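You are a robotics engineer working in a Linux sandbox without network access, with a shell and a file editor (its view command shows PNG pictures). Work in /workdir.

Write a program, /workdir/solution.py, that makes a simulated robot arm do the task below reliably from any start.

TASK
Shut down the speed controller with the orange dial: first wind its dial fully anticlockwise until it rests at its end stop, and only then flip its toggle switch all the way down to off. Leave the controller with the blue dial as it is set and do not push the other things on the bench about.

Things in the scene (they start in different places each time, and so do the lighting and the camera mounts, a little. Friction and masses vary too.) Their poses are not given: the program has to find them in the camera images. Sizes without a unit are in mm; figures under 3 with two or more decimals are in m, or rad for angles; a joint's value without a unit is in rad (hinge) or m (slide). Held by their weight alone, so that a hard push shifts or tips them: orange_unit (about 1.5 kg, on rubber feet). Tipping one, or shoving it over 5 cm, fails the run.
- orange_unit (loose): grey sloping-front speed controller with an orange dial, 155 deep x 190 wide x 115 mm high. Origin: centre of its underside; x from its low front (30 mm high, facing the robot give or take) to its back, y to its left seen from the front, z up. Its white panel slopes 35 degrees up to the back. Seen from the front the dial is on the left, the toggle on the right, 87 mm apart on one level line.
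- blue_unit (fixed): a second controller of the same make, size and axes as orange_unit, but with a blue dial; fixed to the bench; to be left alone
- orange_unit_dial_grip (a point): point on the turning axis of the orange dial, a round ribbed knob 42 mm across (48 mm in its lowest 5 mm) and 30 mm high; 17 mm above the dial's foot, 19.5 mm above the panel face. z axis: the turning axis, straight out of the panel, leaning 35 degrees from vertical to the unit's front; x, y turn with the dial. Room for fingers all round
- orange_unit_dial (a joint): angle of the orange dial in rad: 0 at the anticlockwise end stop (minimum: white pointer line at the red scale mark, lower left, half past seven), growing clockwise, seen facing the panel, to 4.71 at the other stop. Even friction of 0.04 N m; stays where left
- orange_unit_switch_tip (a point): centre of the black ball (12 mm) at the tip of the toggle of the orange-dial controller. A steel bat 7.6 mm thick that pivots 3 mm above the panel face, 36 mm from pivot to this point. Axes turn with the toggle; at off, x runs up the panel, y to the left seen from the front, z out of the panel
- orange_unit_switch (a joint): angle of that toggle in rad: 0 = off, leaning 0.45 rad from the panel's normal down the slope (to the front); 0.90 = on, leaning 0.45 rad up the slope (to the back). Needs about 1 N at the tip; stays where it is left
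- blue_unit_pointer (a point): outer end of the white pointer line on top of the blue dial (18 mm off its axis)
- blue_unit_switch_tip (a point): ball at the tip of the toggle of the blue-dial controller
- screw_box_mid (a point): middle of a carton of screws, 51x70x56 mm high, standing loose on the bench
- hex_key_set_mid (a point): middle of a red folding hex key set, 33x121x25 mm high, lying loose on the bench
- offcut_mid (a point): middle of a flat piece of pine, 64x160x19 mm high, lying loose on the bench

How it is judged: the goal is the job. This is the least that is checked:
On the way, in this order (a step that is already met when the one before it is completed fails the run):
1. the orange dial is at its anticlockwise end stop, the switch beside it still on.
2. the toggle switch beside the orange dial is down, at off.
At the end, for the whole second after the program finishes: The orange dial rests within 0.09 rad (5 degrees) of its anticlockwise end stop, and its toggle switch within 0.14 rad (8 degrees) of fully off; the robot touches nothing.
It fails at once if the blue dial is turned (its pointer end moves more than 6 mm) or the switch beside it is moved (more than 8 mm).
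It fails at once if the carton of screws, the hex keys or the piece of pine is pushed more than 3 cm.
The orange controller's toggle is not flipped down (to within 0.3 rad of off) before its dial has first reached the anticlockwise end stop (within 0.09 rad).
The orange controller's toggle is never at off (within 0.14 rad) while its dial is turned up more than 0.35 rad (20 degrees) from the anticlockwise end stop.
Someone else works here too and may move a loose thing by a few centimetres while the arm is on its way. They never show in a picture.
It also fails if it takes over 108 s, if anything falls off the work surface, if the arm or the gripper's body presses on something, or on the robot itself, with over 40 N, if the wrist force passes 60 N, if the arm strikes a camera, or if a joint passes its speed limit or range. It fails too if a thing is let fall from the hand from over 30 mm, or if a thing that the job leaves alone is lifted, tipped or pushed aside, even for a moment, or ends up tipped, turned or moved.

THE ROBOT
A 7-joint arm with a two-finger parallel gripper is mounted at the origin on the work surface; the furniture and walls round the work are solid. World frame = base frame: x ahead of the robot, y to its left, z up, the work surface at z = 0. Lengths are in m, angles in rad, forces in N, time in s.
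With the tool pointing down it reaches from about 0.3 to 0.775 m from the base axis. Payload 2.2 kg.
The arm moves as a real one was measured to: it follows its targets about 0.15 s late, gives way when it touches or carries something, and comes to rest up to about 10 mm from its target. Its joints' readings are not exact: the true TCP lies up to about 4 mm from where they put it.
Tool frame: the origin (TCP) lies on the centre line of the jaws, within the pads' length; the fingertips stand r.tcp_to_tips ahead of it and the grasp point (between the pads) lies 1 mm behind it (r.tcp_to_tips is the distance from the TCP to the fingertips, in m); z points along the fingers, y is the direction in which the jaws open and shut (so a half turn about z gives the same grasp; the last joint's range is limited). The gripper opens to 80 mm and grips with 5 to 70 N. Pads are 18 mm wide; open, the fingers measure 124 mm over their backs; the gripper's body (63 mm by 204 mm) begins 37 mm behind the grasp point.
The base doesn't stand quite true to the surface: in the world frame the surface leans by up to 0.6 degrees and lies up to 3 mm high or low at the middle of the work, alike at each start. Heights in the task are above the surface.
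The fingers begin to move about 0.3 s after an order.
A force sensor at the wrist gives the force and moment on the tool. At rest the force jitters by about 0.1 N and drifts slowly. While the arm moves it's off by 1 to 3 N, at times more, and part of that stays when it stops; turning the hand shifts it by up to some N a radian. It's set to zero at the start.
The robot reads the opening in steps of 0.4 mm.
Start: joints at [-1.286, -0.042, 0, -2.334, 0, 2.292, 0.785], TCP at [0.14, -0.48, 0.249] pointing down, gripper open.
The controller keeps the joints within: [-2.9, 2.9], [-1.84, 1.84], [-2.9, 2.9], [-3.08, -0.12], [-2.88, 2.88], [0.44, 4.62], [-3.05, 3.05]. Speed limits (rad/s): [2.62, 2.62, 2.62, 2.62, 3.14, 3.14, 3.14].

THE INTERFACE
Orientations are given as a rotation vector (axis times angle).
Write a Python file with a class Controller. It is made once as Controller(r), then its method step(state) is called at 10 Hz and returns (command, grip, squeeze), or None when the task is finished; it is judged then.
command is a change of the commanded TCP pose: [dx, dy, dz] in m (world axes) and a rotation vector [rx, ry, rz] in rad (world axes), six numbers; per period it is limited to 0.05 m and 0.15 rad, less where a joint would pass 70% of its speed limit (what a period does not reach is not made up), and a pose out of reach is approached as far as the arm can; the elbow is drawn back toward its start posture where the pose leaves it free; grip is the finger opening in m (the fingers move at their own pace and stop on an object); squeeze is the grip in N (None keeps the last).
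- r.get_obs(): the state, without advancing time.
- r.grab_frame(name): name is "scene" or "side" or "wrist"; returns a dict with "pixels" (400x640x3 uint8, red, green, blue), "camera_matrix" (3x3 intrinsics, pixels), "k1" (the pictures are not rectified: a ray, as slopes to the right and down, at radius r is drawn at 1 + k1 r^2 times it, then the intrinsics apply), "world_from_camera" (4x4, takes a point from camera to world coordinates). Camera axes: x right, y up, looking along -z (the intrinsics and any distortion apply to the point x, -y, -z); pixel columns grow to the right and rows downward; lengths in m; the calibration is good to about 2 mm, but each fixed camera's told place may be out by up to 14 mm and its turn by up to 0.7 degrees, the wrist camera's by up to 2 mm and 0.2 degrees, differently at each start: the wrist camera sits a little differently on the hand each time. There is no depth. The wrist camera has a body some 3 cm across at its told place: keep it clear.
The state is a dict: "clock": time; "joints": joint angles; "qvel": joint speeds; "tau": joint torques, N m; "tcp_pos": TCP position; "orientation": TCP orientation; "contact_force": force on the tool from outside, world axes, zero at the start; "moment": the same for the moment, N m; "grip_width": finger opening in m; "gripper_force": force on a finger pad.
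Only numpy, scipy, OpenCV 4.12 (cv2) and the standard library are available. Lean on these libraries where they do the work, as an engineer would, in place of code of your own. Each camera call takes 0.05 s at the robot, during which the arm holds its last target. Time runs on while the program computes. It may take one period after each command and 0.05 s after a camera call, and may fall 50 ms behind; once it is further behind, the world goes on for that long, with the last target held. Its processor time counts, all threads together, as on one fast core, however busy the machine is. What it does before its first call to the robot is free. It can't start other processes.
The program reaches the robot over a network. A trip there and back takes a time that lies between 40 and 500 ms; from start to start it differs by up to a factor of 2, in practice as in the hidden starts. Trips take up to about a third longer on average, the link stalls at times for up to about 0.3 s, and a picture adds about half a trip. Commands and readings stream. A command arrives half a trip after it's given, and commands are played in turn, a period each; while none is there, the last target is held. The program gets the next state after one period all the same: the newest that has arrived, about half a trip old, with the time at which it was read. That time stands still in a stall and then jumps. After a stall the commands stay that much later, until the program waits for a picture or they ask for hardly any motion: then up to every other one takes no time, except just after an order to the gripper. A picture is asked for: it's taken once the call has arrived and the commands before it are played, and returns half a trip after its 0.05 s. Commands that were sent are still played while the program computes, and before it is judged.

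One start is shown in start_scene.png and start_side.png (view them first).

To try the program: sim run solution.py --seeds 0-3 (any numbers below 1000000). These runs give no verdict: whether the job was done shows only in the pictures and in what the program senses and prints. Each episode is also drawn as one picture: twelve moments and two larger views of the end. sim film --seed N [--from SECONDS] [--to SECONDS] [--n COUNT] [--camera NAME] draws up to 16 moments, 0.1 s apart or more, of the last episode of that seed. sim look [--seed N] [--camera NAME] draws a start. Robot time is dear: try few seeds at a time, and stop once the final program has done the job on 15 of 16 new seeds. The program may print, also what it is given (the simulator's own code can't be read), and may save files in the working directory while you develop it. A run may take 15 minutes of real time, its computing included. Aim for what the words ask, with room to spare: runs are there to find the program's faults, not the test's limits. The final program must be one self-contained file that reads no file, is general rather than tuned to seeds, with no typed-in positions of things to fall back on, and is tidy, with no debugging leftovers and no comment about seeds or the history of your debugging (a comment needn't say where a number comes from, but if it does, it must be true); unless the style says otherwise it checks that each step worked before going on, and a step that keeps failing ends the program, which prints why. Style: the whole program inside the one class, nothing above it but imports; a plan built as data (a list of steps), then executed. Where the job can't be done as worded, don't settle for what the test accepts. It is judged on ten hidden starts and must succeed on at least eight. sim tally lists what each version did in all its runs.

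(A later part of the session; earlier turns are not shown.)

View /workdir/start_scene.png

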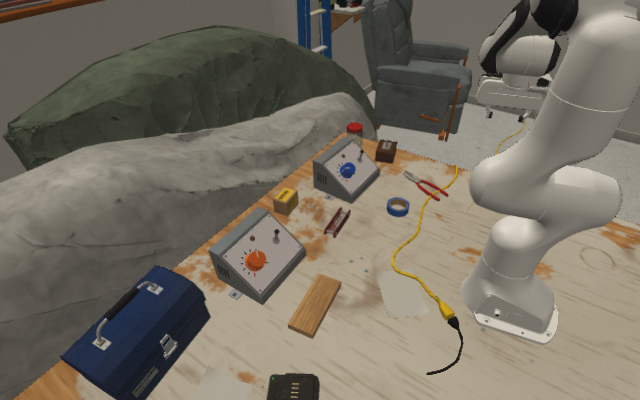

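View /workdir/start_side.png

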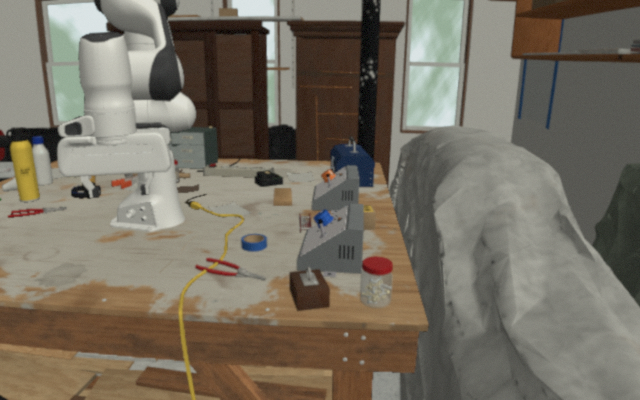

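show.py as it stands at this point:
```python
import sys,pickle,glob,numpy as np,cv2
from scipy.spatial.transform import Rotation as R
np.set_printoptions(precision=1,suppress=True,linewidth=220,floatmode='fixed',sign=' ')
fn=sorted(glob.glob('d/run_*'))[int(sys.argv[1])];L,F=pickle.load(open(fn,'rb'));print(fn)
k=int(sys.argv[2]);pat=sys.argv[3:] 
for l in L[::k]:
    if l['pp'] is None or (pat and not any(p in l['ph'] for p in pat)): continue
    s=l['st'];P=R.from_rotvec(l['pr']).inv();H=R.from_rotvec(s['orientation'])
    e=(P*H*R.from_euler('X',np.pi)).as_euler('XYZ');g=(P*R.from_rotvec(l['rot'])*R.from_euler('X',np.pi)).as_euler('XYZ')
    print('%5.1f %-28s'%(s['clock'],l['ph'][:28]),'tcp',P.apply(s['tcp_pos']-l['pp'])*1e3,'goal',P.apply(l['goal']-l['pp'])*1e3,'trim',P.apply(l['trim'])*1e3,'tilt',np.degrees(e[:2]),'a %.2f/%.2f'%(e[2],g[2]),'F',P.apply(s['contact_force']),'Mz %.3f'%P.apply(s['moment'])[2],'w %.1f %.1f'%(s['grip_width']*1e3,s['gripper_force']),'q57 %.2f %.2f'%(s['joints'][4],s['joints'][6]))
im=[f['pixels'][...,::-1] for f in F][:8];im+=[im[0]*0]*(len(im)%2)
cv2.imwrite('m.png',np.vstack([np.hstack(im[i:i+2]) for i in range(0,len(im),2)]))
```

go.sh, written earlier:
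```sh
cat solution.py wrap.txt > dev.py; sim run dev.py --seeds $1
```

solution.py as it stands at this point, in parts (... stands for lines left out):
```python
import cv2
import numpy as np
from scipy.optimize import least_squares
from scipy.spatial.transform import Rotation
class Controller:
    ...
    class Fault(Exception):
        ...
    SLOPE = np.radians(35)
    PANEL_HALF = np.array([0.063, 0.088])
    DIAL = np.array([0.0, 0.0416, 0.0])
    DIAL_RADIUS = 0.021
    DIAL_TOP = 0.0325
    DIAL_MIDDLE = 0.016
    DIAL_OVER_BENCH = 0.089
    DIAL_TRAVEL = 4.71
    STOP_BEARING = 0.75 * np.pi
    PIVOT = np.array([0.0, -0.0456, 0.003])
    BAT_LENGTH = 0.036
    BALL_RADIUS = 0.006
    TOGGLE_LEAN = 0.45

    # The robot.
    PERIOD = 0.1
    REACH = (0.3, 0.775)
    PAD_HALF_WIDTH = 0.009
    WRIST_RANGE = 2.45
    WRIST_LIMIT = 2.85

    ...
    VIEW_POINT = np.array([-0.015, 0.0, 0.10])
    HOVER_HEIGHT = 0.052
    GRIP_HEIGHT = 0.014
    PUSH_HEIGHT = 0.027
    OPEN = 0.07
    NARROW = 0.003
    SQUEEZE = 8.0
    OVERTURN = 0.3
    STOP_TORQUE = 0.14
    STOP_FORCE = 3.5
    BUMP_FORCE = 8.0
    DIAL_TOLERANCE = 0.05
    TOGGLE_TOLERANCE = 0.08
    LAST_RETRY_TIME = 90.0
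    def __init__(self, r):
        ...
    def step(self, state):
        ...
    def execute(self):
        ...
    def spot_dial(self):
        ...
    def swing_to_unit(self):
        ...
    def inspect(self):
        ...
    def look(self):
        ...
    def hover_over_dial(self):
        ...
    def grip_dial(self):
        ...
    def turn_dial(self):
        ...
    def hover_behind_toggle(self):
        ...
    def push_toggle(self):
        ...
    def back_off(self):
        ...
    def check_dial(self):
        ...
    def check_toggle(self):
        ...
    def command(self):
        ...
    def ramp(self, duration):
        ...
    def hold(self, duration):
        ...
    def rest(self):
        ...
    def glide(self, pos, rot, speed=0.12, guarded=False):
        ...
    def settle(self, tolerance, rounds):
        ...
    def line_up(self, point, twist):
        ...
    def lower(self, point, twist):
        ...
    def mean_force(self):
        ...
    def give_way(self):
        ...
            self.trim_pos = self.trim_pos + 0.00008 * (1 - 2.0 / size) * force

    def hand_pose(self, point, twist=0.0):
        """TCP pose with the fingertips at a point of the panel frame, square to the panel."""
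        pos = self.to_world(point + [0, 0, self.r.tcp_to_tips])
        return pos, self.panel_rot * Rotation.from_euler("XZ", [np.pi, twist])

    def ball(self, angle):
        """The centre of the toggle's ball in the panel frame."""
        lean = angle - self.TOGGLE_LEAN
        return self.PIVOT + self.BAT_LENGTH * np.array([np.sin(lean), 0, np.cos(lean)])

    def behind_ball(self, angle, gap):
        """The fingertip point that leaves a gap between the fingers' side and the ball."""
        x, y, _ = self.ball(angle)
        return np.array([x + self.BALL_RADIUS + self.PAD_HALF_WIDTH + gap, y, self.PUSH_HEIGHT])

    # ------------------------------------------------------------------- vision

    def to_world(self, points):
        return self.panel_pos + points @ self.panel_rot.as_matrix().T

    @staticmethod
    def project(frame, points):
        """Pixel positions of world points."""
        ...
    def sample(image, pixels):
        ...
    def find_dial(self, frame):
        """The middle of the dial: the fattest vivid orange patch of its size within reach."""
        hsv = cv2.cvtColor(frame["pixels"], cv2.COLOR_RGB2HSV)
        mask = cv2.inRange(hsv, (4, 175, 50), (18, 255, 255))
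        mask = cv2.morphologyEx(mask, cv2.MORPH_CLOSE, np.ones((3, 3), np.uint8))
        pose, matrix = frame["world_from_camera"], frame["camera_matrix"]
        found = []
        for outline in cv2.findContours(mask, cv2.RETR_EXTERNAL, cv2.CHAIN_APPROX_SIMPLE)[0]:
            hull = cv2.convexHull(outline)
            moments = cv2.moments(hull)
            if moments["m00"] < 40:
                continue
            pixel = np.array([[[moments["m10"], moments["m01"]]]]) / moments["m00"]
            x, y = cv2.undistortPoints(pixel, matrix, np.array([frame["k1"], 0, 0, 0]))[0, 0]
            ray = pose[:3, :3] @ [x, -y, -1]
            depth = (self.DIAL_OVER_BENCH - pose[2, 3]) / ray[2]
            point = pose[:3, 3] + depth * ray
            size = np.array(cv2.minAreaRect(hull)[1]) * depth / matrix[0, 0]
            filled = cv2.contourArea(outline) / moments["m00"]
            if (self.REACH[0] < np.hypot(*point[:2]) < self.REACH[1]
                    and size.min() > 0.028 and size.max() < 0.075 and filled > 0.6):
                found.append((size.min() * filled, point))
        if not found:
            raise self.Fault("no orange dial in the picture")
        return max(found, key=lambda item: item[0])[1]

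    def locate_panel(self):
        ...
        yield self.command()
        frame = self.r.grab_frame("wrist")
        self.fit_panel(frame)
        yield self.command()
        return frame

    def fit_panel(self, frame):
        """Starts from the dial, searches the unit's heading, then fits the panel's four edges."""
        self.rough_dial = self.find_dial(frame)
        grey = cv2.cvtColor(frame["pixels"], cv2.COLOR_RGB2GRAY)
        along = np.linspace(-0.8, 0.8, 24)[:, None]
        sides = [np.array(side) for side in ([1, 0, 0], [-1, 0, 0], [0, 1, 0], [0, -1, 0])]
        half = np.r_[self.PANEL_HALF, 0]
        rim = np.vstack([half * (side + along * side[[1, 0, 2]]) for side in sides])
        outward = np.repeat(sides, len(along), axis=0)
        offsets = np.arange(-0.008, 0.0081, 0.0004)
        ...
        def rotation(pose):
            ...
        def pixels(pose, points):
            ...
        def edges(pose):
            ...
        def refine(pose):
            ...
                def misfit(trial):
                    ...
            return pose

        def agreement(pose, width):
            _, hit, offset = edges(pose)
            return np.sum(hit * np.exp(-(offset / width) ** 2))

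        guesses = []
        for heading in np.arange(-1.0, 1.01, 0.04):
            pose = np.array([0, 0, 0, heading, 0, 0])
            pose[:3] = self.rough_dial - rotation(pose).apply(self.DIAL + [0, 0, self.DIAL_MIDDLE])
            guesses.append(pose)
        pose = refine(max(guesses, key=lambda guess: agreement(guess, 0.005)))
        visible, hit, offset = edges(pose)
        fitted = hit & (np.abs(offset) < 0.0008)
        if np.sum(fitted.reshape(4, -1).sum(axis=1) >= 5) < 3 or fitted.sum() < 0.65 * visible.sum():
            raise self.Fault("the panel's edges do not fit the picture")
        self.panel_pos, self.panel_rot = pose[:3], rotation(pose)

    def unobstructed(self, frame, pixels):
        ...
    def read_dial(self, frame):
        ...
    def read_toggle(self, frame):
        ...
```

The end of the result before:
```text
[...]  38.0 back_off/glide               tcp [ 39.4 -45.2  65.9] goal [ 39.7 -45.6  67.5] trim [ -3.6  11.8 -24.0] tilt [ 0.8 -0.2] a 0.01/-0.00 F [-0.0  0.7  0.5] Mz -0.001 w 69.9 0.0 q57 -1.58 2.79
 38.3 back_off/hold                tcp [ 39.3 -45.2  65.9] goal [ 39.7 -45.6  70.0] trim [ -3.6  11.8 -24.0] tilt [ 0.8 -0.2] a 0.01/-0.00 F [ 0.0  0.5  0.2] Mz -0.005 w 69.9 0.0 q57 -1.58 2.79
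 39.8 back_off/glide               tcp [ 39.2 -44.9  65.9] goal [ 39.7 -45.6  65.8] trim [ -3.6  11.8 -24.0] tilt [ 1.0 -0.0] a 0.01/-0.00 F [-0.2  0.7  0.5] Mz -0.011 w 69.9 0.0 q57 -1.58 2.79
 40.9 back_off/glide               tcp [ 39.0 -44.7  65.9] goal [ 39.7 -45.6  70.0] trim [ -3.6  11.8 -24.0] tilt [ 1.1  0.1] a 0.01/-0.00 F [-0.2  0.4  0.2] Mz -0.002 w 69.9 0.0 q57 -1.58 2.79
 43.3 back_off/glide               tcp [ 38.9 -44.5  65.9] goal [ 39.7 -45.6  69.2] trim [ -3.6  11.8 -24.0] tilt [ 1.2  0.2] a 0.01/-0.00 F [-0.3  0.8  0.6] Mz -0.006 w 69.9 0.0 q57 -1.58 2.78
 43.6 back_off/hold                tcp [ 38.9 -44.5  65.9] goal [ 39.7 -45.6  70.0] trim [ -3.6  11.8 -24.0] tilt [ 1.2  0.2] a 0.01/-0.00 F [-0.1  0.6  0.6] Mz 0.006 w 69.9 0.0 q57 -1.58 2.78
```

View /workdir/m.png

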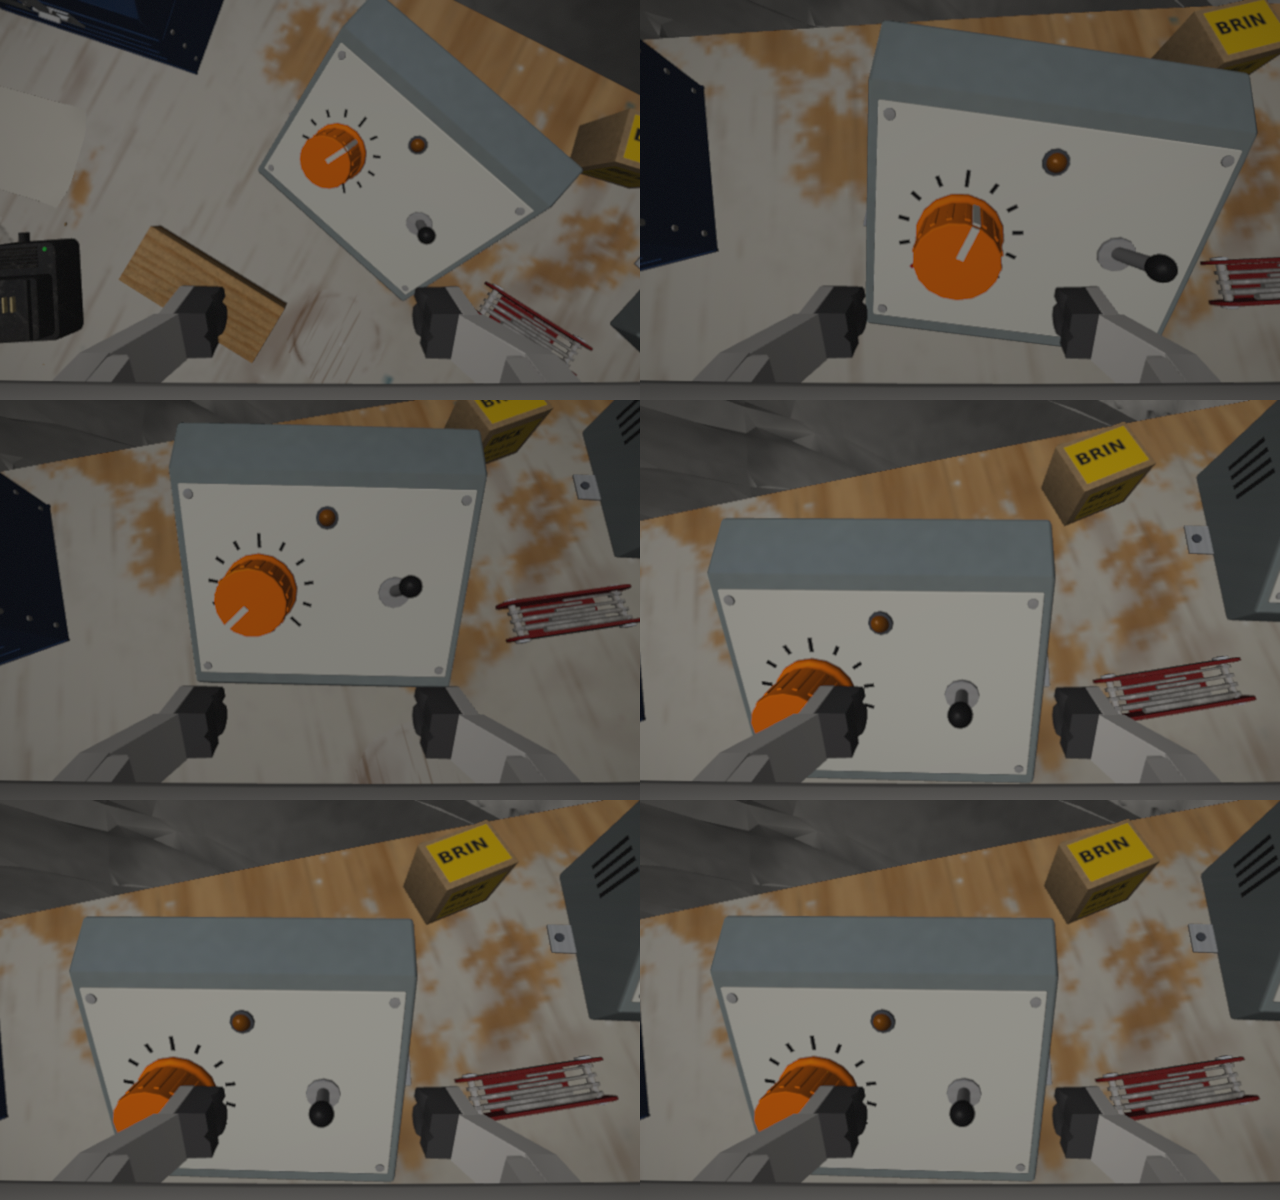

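```bash
cd /workdir; cat > edit.py <<'E'
s=open('solution.py').read()
a=s.index('    # The robot.');b=s.index('    def ball(self')
new='''    # The robot. Wrist angles are those of the last joint.
    PERIOD = 0.1
    REACH = (0.3, 0.775)
    PAD_HALF_WIDTH = 0.009
    WRIST_COMFORT = 2.2
    WRIST_LIMIT = 2.75

    # How the job is done. Heights are those of the fingertips over the panel.
    VIEW_HEIGHT = 0.10
    HOVER_HEIGHT = 0.058
    GRIP_HEIGHT = 0.014
    PUSH_HEIGHT = 0.027
    TOGGLE_GAP = 0.009
    OPEN = 0.07
    NARROW = 0.003
    SHUT = 0.0
    SQUEEZE = 8.0
    OVERTURN = 0.1
    STOP_TORQUE = 0.18
    STOP_FORCE = 3.5
    BUMP_FORCE = 8.0
    DIAL_TOLERANCE = 0.05
    TOGGLE_TOLERANCE = 0.08
    LAST_RETRY_TIME = 88.0

    def __init__(self, r):
        self.r = r
        self.state = r.get_obs()
        self.goal_pos = np.array(self.state["tcp_pos"])
        self.goal_rot = Rotation.from_rotvec(self.state["orientation"])
        self.sent_pos, self.sent_rot = self.goal_pos, self.goal_rot
        self.twist = 0.0
        self.opening = self.OPEN
        self.free_force = np.zeros(3)
        self.rough_dial = self.panel_pos = self.panel_rot = None
        self.dial_angle = self.toggle_angle = None
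        self.plan = [
            dict(name="find the orange controller", tries=3, before_retry=[],
                 actions=[self.spot_dial, self.swing_to_unit, self.locate_panel]),
            dict(name="face the panel", tries=3, before_retry=[],
                 actions=[self.square_up, self.inspect]),
            dict(name="wind the dial to its stop", tries=4, before_retry=[self.inspect],
                 actions=[self.hover_over_dial, self.grip_dial, self.turn_dial, self.back_off,
                          self.inspect, self.check_dial]),
            dict(name="flip the toggle off", tries=3, before_retry=[self.inspect],
                 actions=[self.check_dial, self.hover_behind_toggle, self.push_toggle,
                          self.back_off, self.inspect, self.check_toggle, self.check_dial]),
        ]
        self.commands = self.execute()

    def step(self, state):
        self.state = state
        return next(self.commands, None)

    def execute(self):
        """Runs the plan; a failed step is tried again once the hand is clear of the panel."""
        for step in self.plan:
            actions = step["actions"]
            for attempt in range(1, step["tries"] + 1):
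                try:
                    for action in actions:
                        yield from action() or ()
                    break
                except self.Fault as fault:
                    print(f"Could not {step['name']} (try {attempt}): {fault}")
                    yield from self.back_off()
                    if attempt == step["tries"] or self.state["clock"] > self.LAST_RETRY_TIME:
                        print("Giving up.")
                        return
                    actions = step["before_retry"] + step["actions"]
        print(f"Done: dial at {self.dial_angle:.2f} rad, toggle at {self.toggle_angle:.2f} rad.")

    # ------------------------------------------------------------------ actions

    def spot_dial(self):
        """Finds the orange dial roughly, from the scene camera."""
        yield self.command()
        self.rough_dial = self.find_dial(self.r.grab_frame("scene"))
        if self.rough_dial is None:
            raise self.Fault("the scene camera shows no orange dial")

    def swing_to_unit(self):
        """Swings round the base, above everything, to where the wrist camera sees the unit.

        The hand ends partly tilted, with the wrist near the middle of its range.
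        """
        pos, rot = self.goal_pos, self.goal_rot
        bearing = np.arctan2(self.rough_dial[1], self.rough_dial[0])
        sweep = bearing - np.arctan2(pos[1], pos[0])
        end_rot = Rotation.from_euler("ZYXZ"[:3], [bearing, -0.6 * self.SLOPE, np.pi])
        end_rot = end_rot * Rotation.from_euler("z", -np.pi / 4)
        end_pos = self.rough_dial - end_rot.apply([0.015, 0, 0.15])
        unswing = Rotation.from_euler("z", -sweep)
        shift = unswing.apply(end_pos) - pos
        turn = (unswing * end_rot * rot.inv()).as_rotvec()
        for u in self.ramp(2.0 + 1.5 * abs(sweep)):
            swing = Rotation.from_euler("z", u * sweep)
            self.goal_pos = swing.apply(pos + u ** 3 * shift)
            self.goal_rot = swing * Rotation.from_rotvec(u * turn) * rot
            yield self.command()
        yield from self.rest()

    def square_up(self):
        """Tilts the hand square to the panel, slowly, since the forearm rolls a long way."""
        self.twist = (self.hand_rotation(0.0).inv() * self.goal_rot).as_rotvec()[2]
        yield from self.glide(self.view_point(), turn_speed=0.2)

    def inspect(self):
        """Measures the panel's pose, the dial and the toggle from a little way off."""
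        self.opening = self.OPEN
        yield from self.glide(self.view_point())
        yield from self.settle(0.012, 1)
        frame = yield from self.locate_panel()
        self.dial_angle = self.read_dial(frame)
        self.toggle_angle = self.read_toggle(frame)

    def hover_over_dial(self):
        """Lines up over the dial, the hand twisted so that the wrist has room for the stroke."""
        wrist = self.state["joints"][6]
        start = min(max(wrist, self.dial_angle + self.OVERTURN - self.WRIST_COMFORT),
                    self.WRIST_COMFORT)
        yield from self.line_up(self.DIAL, self.twist + start - wrist)

    def grip_dial(self):
        """Lowers the open fingers round the dial and closes them lightly."""
        yield from self.lower(self.DIAL + [0, 0, self.GRIP_HEIGHT])
        self.opening = self.SHUT
        for _ in range(30):
            yield self.command(self.give_way())
            if self.state["gripper_force"] > 0.7 * self.SQUEEZE:
                break
        width = self.state["grip_width"]
        if abs(width - 2 * self.DIAL_RADIUS) > 0.005:
            raise self.Fault(f"the fingers closed to {1000 * width:.0f} mm, not on the dial")

    def turn_dial(self):
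        """Turns anticlockwise until the stop is felt; the light grip slips there harmlessly."""
        axis = self.panel_rot.apply([0, 0, 1])
        free_torque = axis @ self.state["moment"]
        room = self.state["joints"][6] + self.WRIST_LIMIT
        turned = 0.0
        for extra in range(1, 5):
            target = min(self.dial_angle + extra * self.OVERTURN, room)
            speed = 0.0
            while turned < target:
                speed = min(speed + 0.15, np.clip(1.5 * (target - turned), 0.2, 0.6))
                turned += speed * self.PERIOD
                self.twist -= speed * self.PERIOD
                self.goal_rot = self.hand_rotation(self.twist)
                yield self.command(self.give_way(), self.keep_square())
            yield from self.rest(compliant=True)
            if free_torque - axis @ self.state["moment"] > self.STOP_TORQUE or turned >= room:
                return

    def hover_behind_toggle(self):
        """Lines up over the spot just up the slope from the ball, the jaws level, and narrows them."""
        centred = self.twist - self.state["joints"][6]
        level = np.pi * (np.round(centred / np.pi) + np.array([-1, 0, 1]))
        level = level[np.abs(level - centred) < self.WRIST_COMFORT]
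        twist = level[np.argmin(np.abs(level - self.twist))]
        yield from self.line_up(self.behind_ball(2 * self.TOGGLE_LEAN, self.TOGGLE_GAP), twist)
        self.opening = self.NARROW
        for _ in range(30):
            yield self.command()
            if self.state["grip_width"] < self.NARROW + 0.004:
                return
        raise self.Fault("the fingers did not close")

    def push_toggle(self):
        """Sweeps the ball down the slope, the last bit in small steps until the stop is felt."""
        yield from self.lower(self.behind_ball(2 * self.TOGGLE_LEAN, self.TOGGLE_GAP))
        down_slope = self.panel_rot.apply([-1, 0, 0])
        yield from self.glide(self.behind_ball(0.0, 0.002), speed=0.025, guarded=True)
        farthest = self.tcp_position(self.behind_ball(0.0, -0.005))
        for _ in range(10):
            yield from self.rest()
            left = (farthest - self.state["tcp_pos"]) @ down_slope
            resistance = (self.free_force - self.state["contact_force"]) @ down_slope
            if resistance > self.STOP_FORCE or left < 0:
                break
            miss = self.goal_pos - self.state["tcp_pos"]
            aside = miss - (miss @ down_slope) * down_slope
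            yield self.command(max(0.0015, left - 0.006) * down_slope + 0.5 * aside)
        yield from self.glide(self.behind_ball(0.0, 0.014))

    def back_off(self):
        """Lets go of the dial, if it is held, and draws straight out from the panel."""
        if self.opening == self.SHUT:
            self.opening = self.OPEN
            for _ in range(30):
                yield self.command()
                if self.state["grip_width"] > self.OPEN - 0.005:
                    break
        if self.panel_pos is not None:
            point = self.panel_rot.inv().apply(self.goal_pos - self.panel_pos)
            point[2] = max(point[2] - self.r.tcp_to_tips, self.HOVER_HEIGHT + 0.012)
            yield from self.glide(point)

    def check_dial(self):
        if self.dial_angle > self.DIAL_TOLERANCE:
            raise self.Fault(f"the dial is {self.dial_angle:.2f} rad from its stop")

    def check_toggle(self):
        if self.toggle_angle > self.TOGGLE_TOLERANCE:
            raise self.Fault(f"the toggle is {self.toggle_angle:.2f} rad from off")

    # ------------------------------------------------------------------- motion

    def command(self, extra_shift=0.0, extra_turn=0.0):
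        """The command that follows the goal, plus any correction for the arm's sag and drag."""
        shift = self.goal_pos - self.sent_pos + extra_shift
        turn = (self.goal_rot * self.sent_rot.inv()).as_rotvec() + extra_turn
        self.sent_pos, self.sent_rot = self.goal_pos, self.goal_rot
        return np.r_[shift, turn], self.opening, self.SQUEEZE

    def ramp(self, duration):
        """Progress from 0 to 1 with a smooth start and end, one value per period."""
        count = int(np.ceil(duration / self.PERIOD))
        u = np.arange(1, count + 1) / count
        return u * u * (3 - 2 * u)

    def rest(self, compliant=False):
        """Waits until the commands have been played and the arm stands still."""
        start, track = self.state["clock"], []
        while self.state["clock"] < start + 2.0:
            yield self.command(self.give_way() if compliant else 0.0)
            now, joints = self.state["clock"], np.array(self.state["joints"])
            track.append((now, joints, np.array(self.state["tcp_pos"])))
            earlier = [entry for entry in track if entry[0] < now - 0.18]
            if (now > start + 0.8 and earlier and abs(joints[6] - earlier[-1][1][6]) < 0.015
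                    and np.linalg.norm(track[-1][2] - earlier[-1][2]) < 0.0005):
                return

    def glide(self, point, twist=None, speed=0.07, turn_speed=0.4, guarded=False):
        """Moves the fingertips straight to a point of the panel frame; guarded, a bump is a fault."""
        start_pos, start_rot, start_twist = self.goal_pos, self.goal_rot, self.twist
        shift = self.tcp_position(point) - start_pos
        turn = (self.hand_rotation(start_twist) * start_rot.inv()).as_rotvec()
        spin = 0.0 if twist is None else twist - start_twist
        free_force = np.array(self.state["contact_force"])
        duration = max(np.linalg.norm(shift) / speed, np.linalg.norm(turn) / turn_speed,
                       abs(spin) / 0.85)
        for u in self.ramp(0.2 + duration):
            self.twist = start_twist + u * spin
            self.goal_pos = start_pos + u * shift
            self.goal_rot = (Rotation.from_rotvec(u * turn) * start_rot
                             * Rotation.from_euler("z", u * spin))
            yield self.command()
            if guarded:
                self.check_force(free_force)

    def check_force(self, free_force):
        force = np.linalg.norm(self.state["contact_force"] - free_force)
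        if force > self.BUMP_FORCE:
            raise self.Fault(f"the hand met something with {force:.0f} N")

    def settle(self, tolerance, rounds, free_force=None):
        """Corrects the command until the arm rests at the goal, watching the force if asked."""
        for corrections_left in range(rounds, -1, -1):
            yield from self.rest()
            if free_force is not None:
                self.check_force(free_force)
            miss = self.goal_pos - self.state["tcp_pos"]
            skew = self.goal_rot * Rotation.from_rotvec(self.state["orientation"]).inv()
            if not corrections_left or (np.linalg.norm(miss) < tolerance
                                        and skew.magnitude() < 0.035):
                return
            for _ in range(2):
                yield self.command(0.45 * miss, 0.35 * skew.as_rotvec())

    def line_up(self, point, twist):
        """Hovers over a point of the panel frame, and follows if the unit has been moved."""
        if abs(twist - self.twist) > 0.3:
            yield from self.glide(np.r_[point[:2], self.VIEW_HEIGHT - 0.015], twist)
        point = np.r_[point[:2], self.HOVER_HEIGHT]
        for _ in range(3):
            yield from self.glide(point, twist, guarded=True)
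            yield from self.settle(0.004, 1)
            yield from self.locate_panel()
            if np.linalg.norm(self.tcp_position(point) - self.goal_pos) < 0.005:
                return
        raise self.Fault("the unit does not stay in one place")

    def lower(self, point):
        """Goes in to a point of the panel frame; the last few millimetres are left to settling."""
        free_force = np.array(self.state["contact_force"])
        yield from self.glide(point + [0, 0, 0.004], speed=0.04, guarded=True)
        self.goal_pos = self.sent_pos = self.tcp_position(point)
        yield from self.settle(0.0017, 3, free_force)
        miss = np.linalg.norm(self.goal_pos - self.state["tcp_pos"])
        if miss > 0.005:
            raise self.Fault(f"the hand stopped {1000 * miss:.0f} mm from its place")
        self.free_force = np.array(self.state["contact_force"])

    def give_way(self):
        """A shift that yields to the force on the hand, so that it does not drag the unit along."""
        force = self.state["contact_force"] - self.free_force
        return 0.0001 * (1 - 2.0 / max(np.linalg.norm(force), 2.0)) * force

    def keep_square(self):
        """A turn that brings the hand's axis back towards the panel's normal."""
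        axis = Rotation.from_rotvec(self.state["orientation"]).apply([0, 0, 1])
        return 0.04 * np.cross(axis, self.panel_rot.apply([0, 0, -1]))

    # ----------------------------------------------------------------- geometry

    def to_world(self, points):
        return self.panel_pos + points @ self.panel_rot.as_matrix().T

    def tcp_position(self, point):
        """Where the TCP is when the fingertips are at a point of the panel frame."""
        return self.to_world(point + [0, 0, self.r.tcp_to_tips])

    def hand_rotation(self, twist):
        """The hand square to the panel, twisted clockwise from having its camera up the slope."""
        return self.panel_rot * Rotation.from_euler("XZ", [np.pi, twist])

    def view_point(self):
        """The fingertip point from which the camera sees the whole panel past the fingers."""
        return np.array([-0.025 * np.cos(self.twist), 0.025 * np.sin(self.twist), self.VIEW_HEIGHT])

'''.replace('"ZYXZ"[:3]','"ZYX"')
s=s[:a]+new+s[b:]
s=s.replace('''    # ------------------------------------------------------------------- vision

    def to_world(self, points):
        return self.panel_pos + points @ self.panel_rot.as_matrix().T
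''','''    # ------------------------------------------------------------------- vision
''')
s=s.replace('''        if not found:
            raise self.Fault("no orange dial in the picture")
        return max(found, key=lambda item: item[0])[1]''','''        return max(found, key=lambda item: item[0])[1] if found else None''')
s=s.replace('''the fattest vivid orange patch of its size within reach."""''','''the fattest vivid orange patch of its size within reach, or None."""''')
s=s.replace('''        """Starts from the dial, searches the unit's heading, then fits the panel's four edges."""
        self.rough_dial = self.find_dial(frame)
''','''        """Fits the panel's four edges, starting from its last pose or from where the dial shows.

        A pose here is the position, the heading and two small tilts that are held near zero.
        """
''')
s=s.replace('''        for heading in np.arange(-1.0, 1.01, 0.04):
            pose = np.array([0, 0, 0, heading, 0, 0])
            pose[:3] = self.rough_dial - rotation(pose).apply(self.DIAL + [0, 0, self.DIAL_MIDDLE])
            guesses.append(pose)
''','''        if self.panel_pos is not None:
            guesses.append(np.r_[self.panel_pos, self.panel_rot.as_euler("ZYX")[0], 0, 0])
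        dial = self.find_dial(frame)
        if dial is not None:
            for heading in np.arange(-1.0, 1.01, 0.04):
                pose = np.array([0, 0, 0, heading, 0, 0])
                pose[:3] = dial - rotation(pose).apply(self.DIAL + [0, 0, self.DIAL_MIDDLE])
                guesses.append(pose)
        if not guesses:
            raise self.Fault("the wrist camera shows no orange dial")
''')
open('solution.py','w').write(s)
w=open('wrap.txt').read().replace("trim=s.trim_pos","trim=s.cum-s.goal_pos").replace("        g=s.commands","        s.cum=getattr(s,'cum',st['tcp_pos'])+(0 if out is None else out[0][:3])\n        g=s.commands")
open('wrap.txt','w').write(w)
E
python3 edit.py; sh go.sh 1-2; python3 show.py -1 4 grip turn push back
```

View /workdir/m.png

```text
seed 1: ran (51.78 s)
  peaks (forces smoothed over 0.04 s; joint_speed as a share of its limit): {'wrist_N': 9.11, 'joint_speed': 0.46}
  printed:
    4.9 [ 0.515  -0.2188  0.0813] [ 0.2757 -0.5995 -0.0028] dial 1.647 tog 0.85 [-0.48 -0.19  0.15 -2.72  0.12  2.87 -0.1 ]
    8.8 [ 0.5149 -0.2201  0.0801] [ 0.2812 -0.6015 -0.0109] dial 1.644 tog 0.85 [-0.33  0.1  -0.19 -2.5   1.34  2.71 -1.47]
    13.6 [ 0.5165 -0.2193  0.0805] [ 0.2804 -0.6031 -0.0161] dial 1.635 tog 0.86 [-0.39  0.17  0.02 -2.47  1.57  2.8  -0.57]
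    27.4 [ 0.5144 -0.2204  0.0798] [ 0.2779 -0.6069 -0.0097] dial -0.002 tog 0.86 [-0.47  0.12 -0.07 -2.46  1.36  2.71 -2.25]
    32.2 [ 0.5161 -0.22    0.0799] [ 0.276  -0.6063 -0.007 ] the dial's pointer line cannot be seen [-0.58  0.28  0.11 -2.25  1.25  2.75 -1.12]
    49.5 [ 0.5152 -0.2193  0.0802] [ 0.2782 -0.6006 -0.0115] dial -0.007 tog -0.03 [-0.67  0.11  0.16 -2.5   1.41  2.75 -1.31]
    Done: dial at -0.01 rad, toggle at -0.03 rad.
    d/run_17992241742.pkl
seed 2: ran (55.88 s)
  peaks (forces smoothed over 0.04 s; joint_speed as a share of its limit): {'wrist_N': 5.22, 'joint_speed': 0.45}
  printed:
    6.3 [0.5127 0.2025 0.0765] [-0.2401 -0.6106 -0.0036] dial 2.651 tog 0.83 [ 0.17 -0.1   0.32 -2.61  0.12  2.85 -0.1 ]
    10.6 [0.5127 0.2016 0.0759] [-0.2378 -0.6154 -0.0097] dial 2.651 tog 0.83 [ 0.21  0.03  0.17 -2.57 -1.47  2.81  1.35]
    15.0 [0.5133 0.2026 0.0757] [-0.2394 -0.61   -0.0088] the toggle's ball cannot be seen [ 0.49  0.27 -0.01 -2.34 -1.46  2.75  1.42]
    31.4 [0.5129 0.2042 0.0754] [-0.2393 -0.6142 -0.0155] dial 0.004 tog 0.82 [ 0.65  0.15 -0.18 -2.42 -1.3   2.77 -1.48]
    35.5 [0.5138 0.2028 0.0756] [-0.2388 -0.6146 -0.0162] dial 0.005 tog 0.81 [ 0.47  0.16 -0.18 -2.44 -1.48  2.85 -0.42]
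    53.5 [0.5136 0.2031 0.0758] [-0.2402 -0.6181 -0.0108] dial 0.000 tog 0.00 [ 0.37  0.09  0.04 -2.46 -1.36  2.77 -0.45]
    Done: dial at 0.00 rad, toggle at 0.00 rad.
    d/run_17992241756.pkl
seed 1 drawn, picture: /workdir/pics/film_6_1.png
seed 2 drawn, picture: /workdir/pics/film_6_2.png
2 run
d/run_17992241756.pkl
 15.7 grip_dial/lower/glide        tcp [  0.1  39.4  67.0] goal [-0.6 40.4 65.6] trim [ 1.4  4.4 -2.1] tilt [-0.0 -0.6] a 1.43/1.43 F [-0.6  0.6  0.8] Mz 0.010 w 69.9 0.0 q57 -1.45 1.42
 16.2 grip_dial/lower/glide        tcp [  0.1  39.3  66.9] goal [-0.4 40.8 53.0] trim [ 1.4  4.4 -2.1] tilt [-0.0 -0.6] a 1.43/1.43 F [-0.9  0.6  0.7] Mz 0.005 w 69.9 0.0 q57 -1.45 1.42
 16.6 grip_dial/lower/glide        tcp [  0.5  38.2  64.8] goal [-0.1 41.3 35.1] trim [ 1.4  4.4 -2.1] tilt [-0.3 -0.6] a 1.43/1.43 F [-1.3  1.0  0.7] Mz 0.007 w 69.9 0.0 q57 -1.45 1.42
 17.0 grip_dial/lower/glide        tcp [  0.3  36.8  49.6] goal [-0.0 41.6 26.0] trim [ 1.4  4.4 -2.1] tilt [-1.3 -0.4] a 1.42/1.43 F [-0.1  0.9  0.2] Mz -0.010 w 69.9 0.0 q57 -1.45 1.43
 17.3 grip_dial/lower/settle/rest  tcp [  0.5  37.1  36.6] goal [-0.0 41.6 22.0] trim [ 1.4  4.4  1.9] tilt [-1.8 -0.2] a 1.42/1.43 F [-0.5  0.8  0.7] Mz -0.018 w 69.9 0.0 q57 -1.46 1.45
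 17.8 grip_dial/lower/settle/rest  tcp [  0.8  38.6  27.1] goal [-0.0 41.6 22.0] trim [ 1.4  4.4  1.9] tilt [-1.7 -0.2] a 1.42/1.43 F [-0.8  0.7  0.5] Mz -0.016 w 69.9 0.0 q57 -1.47 1.46
 18.2 grip_dial/lower/settle       tcp [  1.1  38.8  27.2] goal [-0.0 41.6 22.0] trim [ 0.4  7.0 -2.8] tilt [-1.6 -0.2] a 1.42/1.43 F [-0.6  0.6  0.4] Mz -0.015 w 69.9 0.0 q57 -1.47 1.46
 18.6 grip_dial/lower/settle/rest  tcp [  1.3  38.8  27.3] goal [-0.0 41.6 22.0] trim [ 0.4  7.0 -2.8] tilt [-1.6 -0.3] a 1.42/1.43 F [-0.9  0.6  0.5] Mz -0.018 w 69.9 0.0 q57 -1.47 1.46
 19.0 grip_dial/lower/settle/rest  tcp [  0.0  40.2  23.2] goal [-0.0 41.6 22.0] trim [ 0.4  7.0 -2.8] tilt [-0.7 -0.1] a 1.42/1.43 F [-1.0  1.0  0.1] Mz 0.003 w 69.9 0.0 q57 -1.50 1.48
 19.4 grip_dial/lower/settle/rest  tcp [  0.1  41.4  22.3] goal [-0.0 41.6 22.0] trim [ 0.4  7.0 -2.8] tilt [-0.5 -0.1] a 1.42/1.43 F [-1.0  0.5  0.4] Mz -0.007 w 69.9 0.0 q57 -1.50 1.48
 19.8 grip_dial                    tcp [  0.2  41.4  22.4] goal [-0.0 41.6 22.0] trim [ 0.4  7.0 -2.8] tilt [-0.5 -0.1] a 1.42/1.43 F [-1.0  0.6  0.4] Mz 0.005 w 69.9 0.0 q57 -1.50 1.48
 20.2 grip_dial                    tcp [  0.3  41.4  22.4] goal [-0.0 41.6 22.0] trim [ 0.4  7.0 -2.8] tilt [-0.5 -0.1] a 1.42/1.43 F [-1.0  0.6  0.4] Mz 0.004 w 69.9 0.0 q57 -1.50 1.48
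 20.6 grip_dial                    tcp [  0.4  41.5  22.5] goal [-0.0 41.6 22.0] trim [ 0.4  7.0 -2.8] tilt [-0.5 -0.1] a 1.42/1.43 F [-1.2  0.5  0.4] Mz -0.001 w 53.3 0.0 q57 -1.50 1.48
 21.0 turn_dial                    tcp [-0.4 41.8 22.3] goal [-0.0 41.6 22.0] trim [-0.1  6.5 -2.0] tilt [-0.4 -0.1] a 1.42/1.52 F [-2.7 -1.9  4.3] Mz 0.004 w 41.6 8.0 q57 -1.50 1.49
 21.4 turn_dial                    tcp [-0.5 41.8 22.4] goal [-0.0 41.6 22.0] trim [-0.6  5.9 -1.3] tilt [-0.4 -0.1] a 1.42/1.76 F [-2.4 -1.3  2.8] Mz -0.039 w 41.6 8.0 q57 -1.50 1.49
 21.8 turn_dial                    tcp [-0.5 41.8 22.4] goal [-0.0 41.6 22.0] trim [-0.6  5.7 -1.1] tilt [-0.4 -0.2] a 1.55/2.00 F [-0.4 -0.8  1.3] Mz -0.051 w 41.6 8.0 q57 -1.51 1.37
 22.2 turn_dial                    tcp [-0.4 41.7 22.4] goal [-0.0 41.6 22.0] trim [-0.6  5.7 -1.1] tilt [-0.3 -0.2] a 1.78/2.24 F [ 0.2  0.3  0.8] Mz -0.025 w 41.6 8.0 q57 -1.51 1.14
 22.6 turn_dial                    tcp [-0.3 41.8 22.4] goal [-0.0 41.6 22.0] trim [-0.6  5.7 -1.1] tilt [-0.2 -0.1] a 2.00/2.48 F [-0.0 -0.4 -0.5] Mz -0.026 w 41.6 8.0 q57 -1.51 0.91
 23.0 turn_dial                    tcp [-0.1 41.9 22.4] goal [-0.0 41.6 22.0] trim [-0.6  5.7 -1.1] tilt [-0.2 -0.1] a 2.27/2.72 F [-0.6 -0.2 -0.6] Mz -0.023 w 41.6 8.0 q57 -1.51 0.65
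 23.4 turn_dial                    tcp [-0.0 42.0 22.5] goal [-0.0 41.6 22.0] trim [-0.6  5.6 -1.3] tilt [-0.2 -0.0] a 2.51/2.96 F [-0.7  0.6 -2.5] Mz -0.021 w 41.6 8.0 q57 -1.50 0.40
 23.8 turn_dial                    tcp [  0.1  42.2  22.4] goal [-0.0 41.6 22.0] trim [-0.5  5.6 -1.6] tilt [-0.4  0.2] a 2.74/-3.09 F [-0.7 -0.4 -1.4] Mz -0.024 w 41.6 8.0 q57 -1.49 0.15
 24.2 turn_dial                    tcp [  0.1  42.3  22.4] goal [-0.0 41.6 22.0] trim [-0.6  5.5 -1.8] tilt [-0.5  0.4] a 2.95/-2.85 F [-1.4  0.7 -1.4] Mz -0.024 w 41.6 8.0 q57 -1.48 -0.06
 24.6 turn_dial                    tcp [  0.1  42.4  22.4] goal [-0.0 41.6 22.0] trim [-0.6  5.5 -1.8] tilt [-0.5  0.6] a -3.06/-2.61 F [-1.5  0.3 -0.6] Mz -0.024 w 41.6 8.0 q57 -1.47 -0.35
 24.9 turn_dial                    tcp [  0.1  42.4  22.4] goal [-0.0 41.6 22.0] trim [-0.6  5.4 -1.8] tilt [-0.6  0.6] a -2.89/-2.38 F [-2.2  1.3  0.6] Mz -0.032 w 41.6 8.0 q57 -1.46 -0.52
 25.4 turn_dial                    tcp [  0.0  42.5  22.4] goal [-0.0 41.6 22.0] trim [-0.6  5.4 -1.8] tilt [-0.6  0.6] a -2.58/-2.25 F [-1.1  1.1 -0.7] Mz -0.037 w 41.6 8.0 q57 -1.46 -0.83
 25.7 turn_dial                    tcp [-0.1 42.6 22.4] goal [-0.0 41.6 22.0] trim [-0.6  5.4 -1.8] tilt [-0.6  0.6] a -2.41/-2.17 F [ 0.2  1.2 -0.4] Mz -0.031 w 41.6 8.0 q57 -1.46 -1.00
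 26.2 turn_dial                    tcp [-0.1 42.7 22.5] goal [-0.0 41.6 22.0] trim [-0.6  5.4 -1.8] tilt [-0.6  0.6] a -2.27/-2.09 F [ 0.0  0.5 -1.2] Mz -0.029 w 41.6 8.0 q57 -1.46 -1.15
 26.6 turn_dial/rest               tcp [-0.2 42.7 22.5] goal [-0.0 41.6 22.0] trim [-0.6  5.4 -1.8] tilt [-0.6  0.6] a -2.19/-2.09 F [-0.1 -0.1 -0.0] Mz -0.221 w 41.6 8.0 q57 -1.46 -1.22
 27.0 turn_dial/rest               tcp [-0.3 42.8 22.5] goal [-0.0 41.6 22.0] trim [-0.6  5.4 -1.8] tilt [-0.6  0.5] a -2.13/-2.09 F [-0.6 -0.4  0.3] Mz -0.329 w 41.6 8.0 q57 -1.46 -1.28
 27.4 back_off                     tcp [-0.3 42.8 22.5] goal [-0.0 41.6 22.0] trim [-0.6  5.4 -1.8] tilt [-0.7  0.5] a -2.12/-2.09 F [-1.1 -0.4  0.0] Mz -0.247 w 41.6 8.0 q57 -1.46 -1.28
 27.8 back_off                     tcp [-0.3 42.8 22.5] goal [-0.0 41.6 22.0] trim [-0.6  5.4 -1.8] tilt [-0.7  0.4] a -2.12/-2.09 F [-0.3 -0.2 -0.0] Mz -0.262 w 41.6 8.0 q57 -1.46 -1.28
 28.2 back_off                     tcp [-0.2 42.7 22.5] goal [-0.0 41.6 22.0] trim [-0.6  5.4 -1.8] tilt [-0.8  0.3] a -2.11/-2.09 F [-0.2 -0.9  0.4] Mz 0.008 w 48.8 0.0 q57 -1.46 -1.29
 28.6 back_off/glide               tcp [-0.1 42.7 22.5] goal [-0.0 41.6 27.8] trim [-0.6  5.4 -1.8] tilt [-0.8  0.2] a -2.11/-2.09 F [-0.2 -0.5  0.3] Mz 0.005 w 69.9 0.0 q57 -1.46 -1.29
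 29.0 back_off/glide               tcp [  0.0  42.6  22.5] goal [-0.0 41.6 58.3] trim [-0.6  5.4 -1.8] tilt [-0.8  0.2] a -2.11/-2.09 F [-0.3 -0.2  0.7] Mz 0.003 w 69.9 0.0 q57 -1.46 -1.29
 29.4 back_off/glide               tcp [-1.3 45.7 24.4] goal [  0.0  41.6  78.0] trim [-0.6  5.4 -1.8] tilt [-0.7  0.2] a -2.10/-2.09 F [-0.2 -0.6 -0.4] Mz 0.005 w 69.9 0.0 q57 -1.45 -1.30
 38.0 push_toggle/lower/glide      tcp [ 35.9 -44.3  67.1] goal [ 38.9 -44.8  59.4] trim [-0.6  5.4 -1.8] tilt [-0.9  0.9] a 3.14/3.14 F [-0.8 -0.2  0.5] Mz 0.020 w 3.0 0.0 q57 -1.48 -0.42
 38.4 push_toggle/lower/glide      tcp [ 35.8 -44.2  67.1] goal [ 39.5 -45.5  42.5] trim [-0.6  5.4 -1.8] tilt [-0.9  1.0] a 3.14/3.14 F [-0.8 -0.3  0.5] Mz 0.021 w 3.0 0.0 q57 -1.48 -0.42
 38.9 push_toggle/lower/settle/res tcp [ 36.7 -46.5  61.3] goal [ 39.7 -45.6  35.0] trim [-0.6  5.4  2.2] tilt [-1.1  0.7] a 3.14/-3.14 F [-1.5 -0.7  0.6] Mz 0.018 w 3.0 0.0 q57 -1.51 -0.39
 39.3 push_toggle/lower/settle/res tcp [ 37.3 -47.3  44.0] goal [ 39.7 -45.6  35.0] trim [-0.6  5.4  2.2] tilt [-1.5  0.5] a 3.14/-3.14 F [-1.5 -0.1  0.4] Mz 0.009 w 3.0 0.0 q57 -1.56 -0.35
 39.6 push_toggle/lower/settle/res tcp [ 37.8 -46.0  40.3] goal [ 39.7 -45.6  35.0] trim [-0.6  5.4  2.2] tilt [-1.3  0.5] a 3.14/-3.14 F [-0.9 -0.3  0.6] Mz 0.011 w 3.0 0.0 q57 -1.57 -0.34
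 40.1 push_toggle/lower/settle/res tcp [ 37.7 -46.0  40.3] goal [ 39.7 -45.6  35.0] trim [ 1.1  5.8 -2.6] tilt [-1.3  0.6] a 3.14/-3.14 F [-1.1 -0.3  0.7] Mz 0.016 w 3.0 0.0 q57 -1.57 -0.34
 40.4 push_toggle/lower/settle/res tcp [ 37.8 -46.0  40.2] goal [ 39.7 -45.6  35.0] trim [ 1.1  5.8 -2.6] tilt [-1.2  0.5] a 3.14/-3.14 F [-0.9  0.0  0.7] Mz 0.019 w 3.0 0.0 q57 -1.58 -0.33
 40.9 push_toggle/lower/settle/res tcp [ 39.6 -46.2  35.6] goal [ 39.7 -45.6  35.0] trim [ 1.1  5.8 -2.6] tilt [-0.5  0.1] a 3.14/-3.14 F [-0.6 -0.6  0.3] Mz 0.022 w 3.0 0.0 q57 -1.63 -0.29
 41.3 push_toggle/glide            tcp [ 39.6 -45.7  35.7] goal [ 38.3 -45.6  35.0] trim [ 1.1  5.8 -2.6] tilt [-0.4  0.1] a 3.14/-3.14 F [-0.9 -0.3  0.4] Mz 0.024 w 3.0 0.0 q57 -1.63 -0.29
 41.6 push_toggle/glide            tcp [ 39.4 -45.5  35.8] goal [ 29.7 -45.6  35.0] trim [ 1.1  5.8 -2.6] tilt [-0.3  0.2] a 3.14/-3.14 F [-1.0 -0.5  0.3] Mz 0.027 w 3.0 0.0 q57 -1.63 -0.29
 42.0 push_toggle/glide            tcp [ 38.5 -44.9  35.7] goal [ 17.3 -45.6  35.0] trim [ 1.1  5.8 -2.6] tilt [-0.1  0.2] a 3.14/-3.14 F [-1.1 -0.2  0.6] Mz 0.037 w 3.0 0.0 q57 -1.64 -0.29
 42.4 push_toggle/glide            tcp [ 31.1 -42.8  34.2] goal [  6.2 -45.6  35.0] trim [ 1.1  5.8 -2.6] tilt [ 0.2  0.3] a -3.14/-3.14 F [-1.0  0.0  0.2] Mz 0.033 w 3.0 0.0 q57 -1.67 -0.25
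 42.9 push_toggle/glide            tcp [ 20.7 -41.5  34.8] goal [  1.3 -45.6  35.0] trim [ 1.1  5.8 -2.6] tilt [ 0.8  0.3] a -3.14/-3.14 F [ 1.4 -0.6  2.4] Mz 0.045 w 3.0 1.0 q57 -1.72 -0.19
 43.3 push_toggle/rest             tcp [  7.5 -41.1  35.8] goal [  1.3 -45.6  35.0] trim [ 1.1  5.8 -2.6] tilt [ 1.2  0.8] a 3.14/-3.14 F [ 0.4  0.0  1.6] Mz 0.054 w 3.0 0.5 q57 -1.76 -0.14
 43.6 push_toggle/rest             tcp [  3.0 -41.1  35.4] goal [  1.3 -45.6  35.0] trim [ 1.1  5.8 -2.6] tilt [ 1.3  1.0] a 3.14/-3.14 F [ 0.3 -0.0  0.7] Mz 0.048 w 3.0 0.4 q57 -1.77 -0.12
 44.1 push_toggle/rest             tcp [  3.0 -41.1  35.3] goal [  1.3 -45.6  35.0] trim [-1.5  3.5 -2.8] tilt [ 1.3  1.0] a 3.14/-3.14 F [-0.0 -0.0  0.8] Mz 0.053 w 3.0 0.3 q57 -1.77 -0.12
 44.5 push_toggle/rest             tcp [  1.7 -41.6  35.2] goal [  1.3 -45.6  35.0] trim [-1.5  3.5 -2.8] tilt [ 1.4  1.0] a 3.14/-3.14 F [ 0.0  1.5  0.6] Mz 0.038 w 3.0 0.6 q57 -1.78 -0.12
 44.8 push_toggle                  tcp [  0.5 -41.8  34.9] goal [  1.3 -45.6  35.0] trim [-3.0  1.7 -2.7] tilt [ 1.4  1.0] a 3.14/-3.14 F [-0.1  1.0  0.6] Mz 0.034 w 3.0 0.5 q57 -1.79 -0.11
 45.3 push_toggle/rest             tcp [  0.5 -41.8  34.9] goal [  1.3 -45.6  35.0] trim [-3.0  1.7 -2.7] tilt [ 1.4  1.0] a 3.14/-3.14 F [-0.2  0.8  0.8] Mz 0.041 w 3.0 0.5 q57 -1.79 -0.11
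 45.6 push_toggle/rest             tcp [  0.0 -42.2  34.9] goal [  1.3 -45.6  35.0] trim [-3.0  1.7 -2.7] tilt [ 1.5  1.0] a 3.14/-3.14 F [ 0.5  1.3  0.4] Mz 0.033 w 3.0 0.7 q57 -1.80 -0.11
 46.0 push_toggle                  tcp [ -1.0 -43.2  34.6] goal [  1.3 -45.6  35.0] trim [-4.5  0.5 -2.5] tilt [ 1.5  1.1] a 3.14/-3.14 F [ 0.0  0.8  1.0] Mz 0.035 w 3.0 0.5 q57 -1.80 -0.10
 46.5 push_toggle/rest             tcp [ -1.0 -43.3  34.6] goal [  1.3 -45.6  35.0] trim [-4.5  0.5 -2.5] tilt [ 1.5  1.1] a 3.14/-3.14 F [ 0.1  0.8  0.9] Mz 0.041 w 3.0 0.5 q57 -1.80 -0.10
 46.9 push_toggle/rest             tcp [ -1.6 -43.6  34.6] goal [  1.3 -45.6  35.0] trim [-4.5  0.5 -2.5] tilt [ 1.5  1.0] a 3.14/-3.14 F [ 1.0  1.8  0.9] Mz 0.022 w 3.0 1.0 q57 -1.81 -0.10
 47.2 push_toggle/rest             tcp [ -1.5 -43.6  34.6] goal [  1.3 -45.6  35.0] trim [-6.0 -0.5 -2.3] tilt [ 1.5  1.0] a 3.14/-3.14 F [ 1.1  1.7  0.9] Mz 0.022 w 3.0 1.0 q57 -1.81 -0.09
 47.7 push_toggle/rest             tcp [ -1.7 -43.7  34.6] goal [  1.3 -45.6  35.0] trim [-6.0 -0.5 -2.3] tilt [ 1.6  0.9] a 3.14/-3.14 F [ 1.7  2.0  1.0] Mz 0.012 w 3.0 1.3 q57 -1.82 -0.09
 48.0 push_toggle/rest             tcp [ -1.7 -43.7  34.6] goal [  1.3 -45.6  35.0] trim [-7.5 -1.5 -2.1] tilt [ 1.6  0.9] a 3.14/-3.14 F [ 1.8  2.3  1.0] Mz 0.015 w 3.0 1.3 q57 -1.82 -0.09
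 48.5 push_toggle/rest             tcp [ -1.7 -43.7  34.6] goal [  1.3 -45.6  35.0] trim [-7.5 -1.5 -2.1] tilt [ 1.6  0.9] a 3.14/-3.14 F [ 1.9  2.0  0.8] Mz 0.015 w 3.0 1.2 q57 -1.82 -0.09
 48.8 push_toggle/glide            tcp [ -1.9 -43.7  34.6] goal [  3.2 -45.6  35.0] trim [-7.5 -1.5 -2.1] tilt [ 1.6  0.7] a 3.14/-3.14 F [ 2.8  2.5  0.7] Mz -0.003 w 3.0 1.7 q57 -1.83 -0.08
 49.2 back_off/glide               tcp [ -1.9 -43.7  34.6] goal [ 13.3 -45.6  36.5] trim [-7.5 -1.5 -2.1] tilt [ 1.7  0.7] a 3.14/-3.14 F [ 2.5  2.6  0.7] Mz 0.012 w 3.0 1.6 q57 -1.83 -0.08
 49.7 back_off/glide               tcp [ -0.2 -46.8  33.4] goal [ 13.3 -45.6  60.1] trim [-7.5 -1.5 -2.1] tilt [ 1.4  0.7] a 3.13/-3.14 F [-1.3  0.8  0.5] Mz 0.052 w 3.0 0.0 q57 -1.83 -0.08
 50.0 back_off/glide               tcp [  2.8 -48.0  33.4] goal [ 13.3 -45.6  78.0] trim [-7.5 -1.5 -2.1] tilt [ 1.3  0.6] a 3.13/-3.14 F [-1.4 -1.3 -0.6] Mz 0.057 w 3.0 0.0 q57 -1.82 -0.09
```

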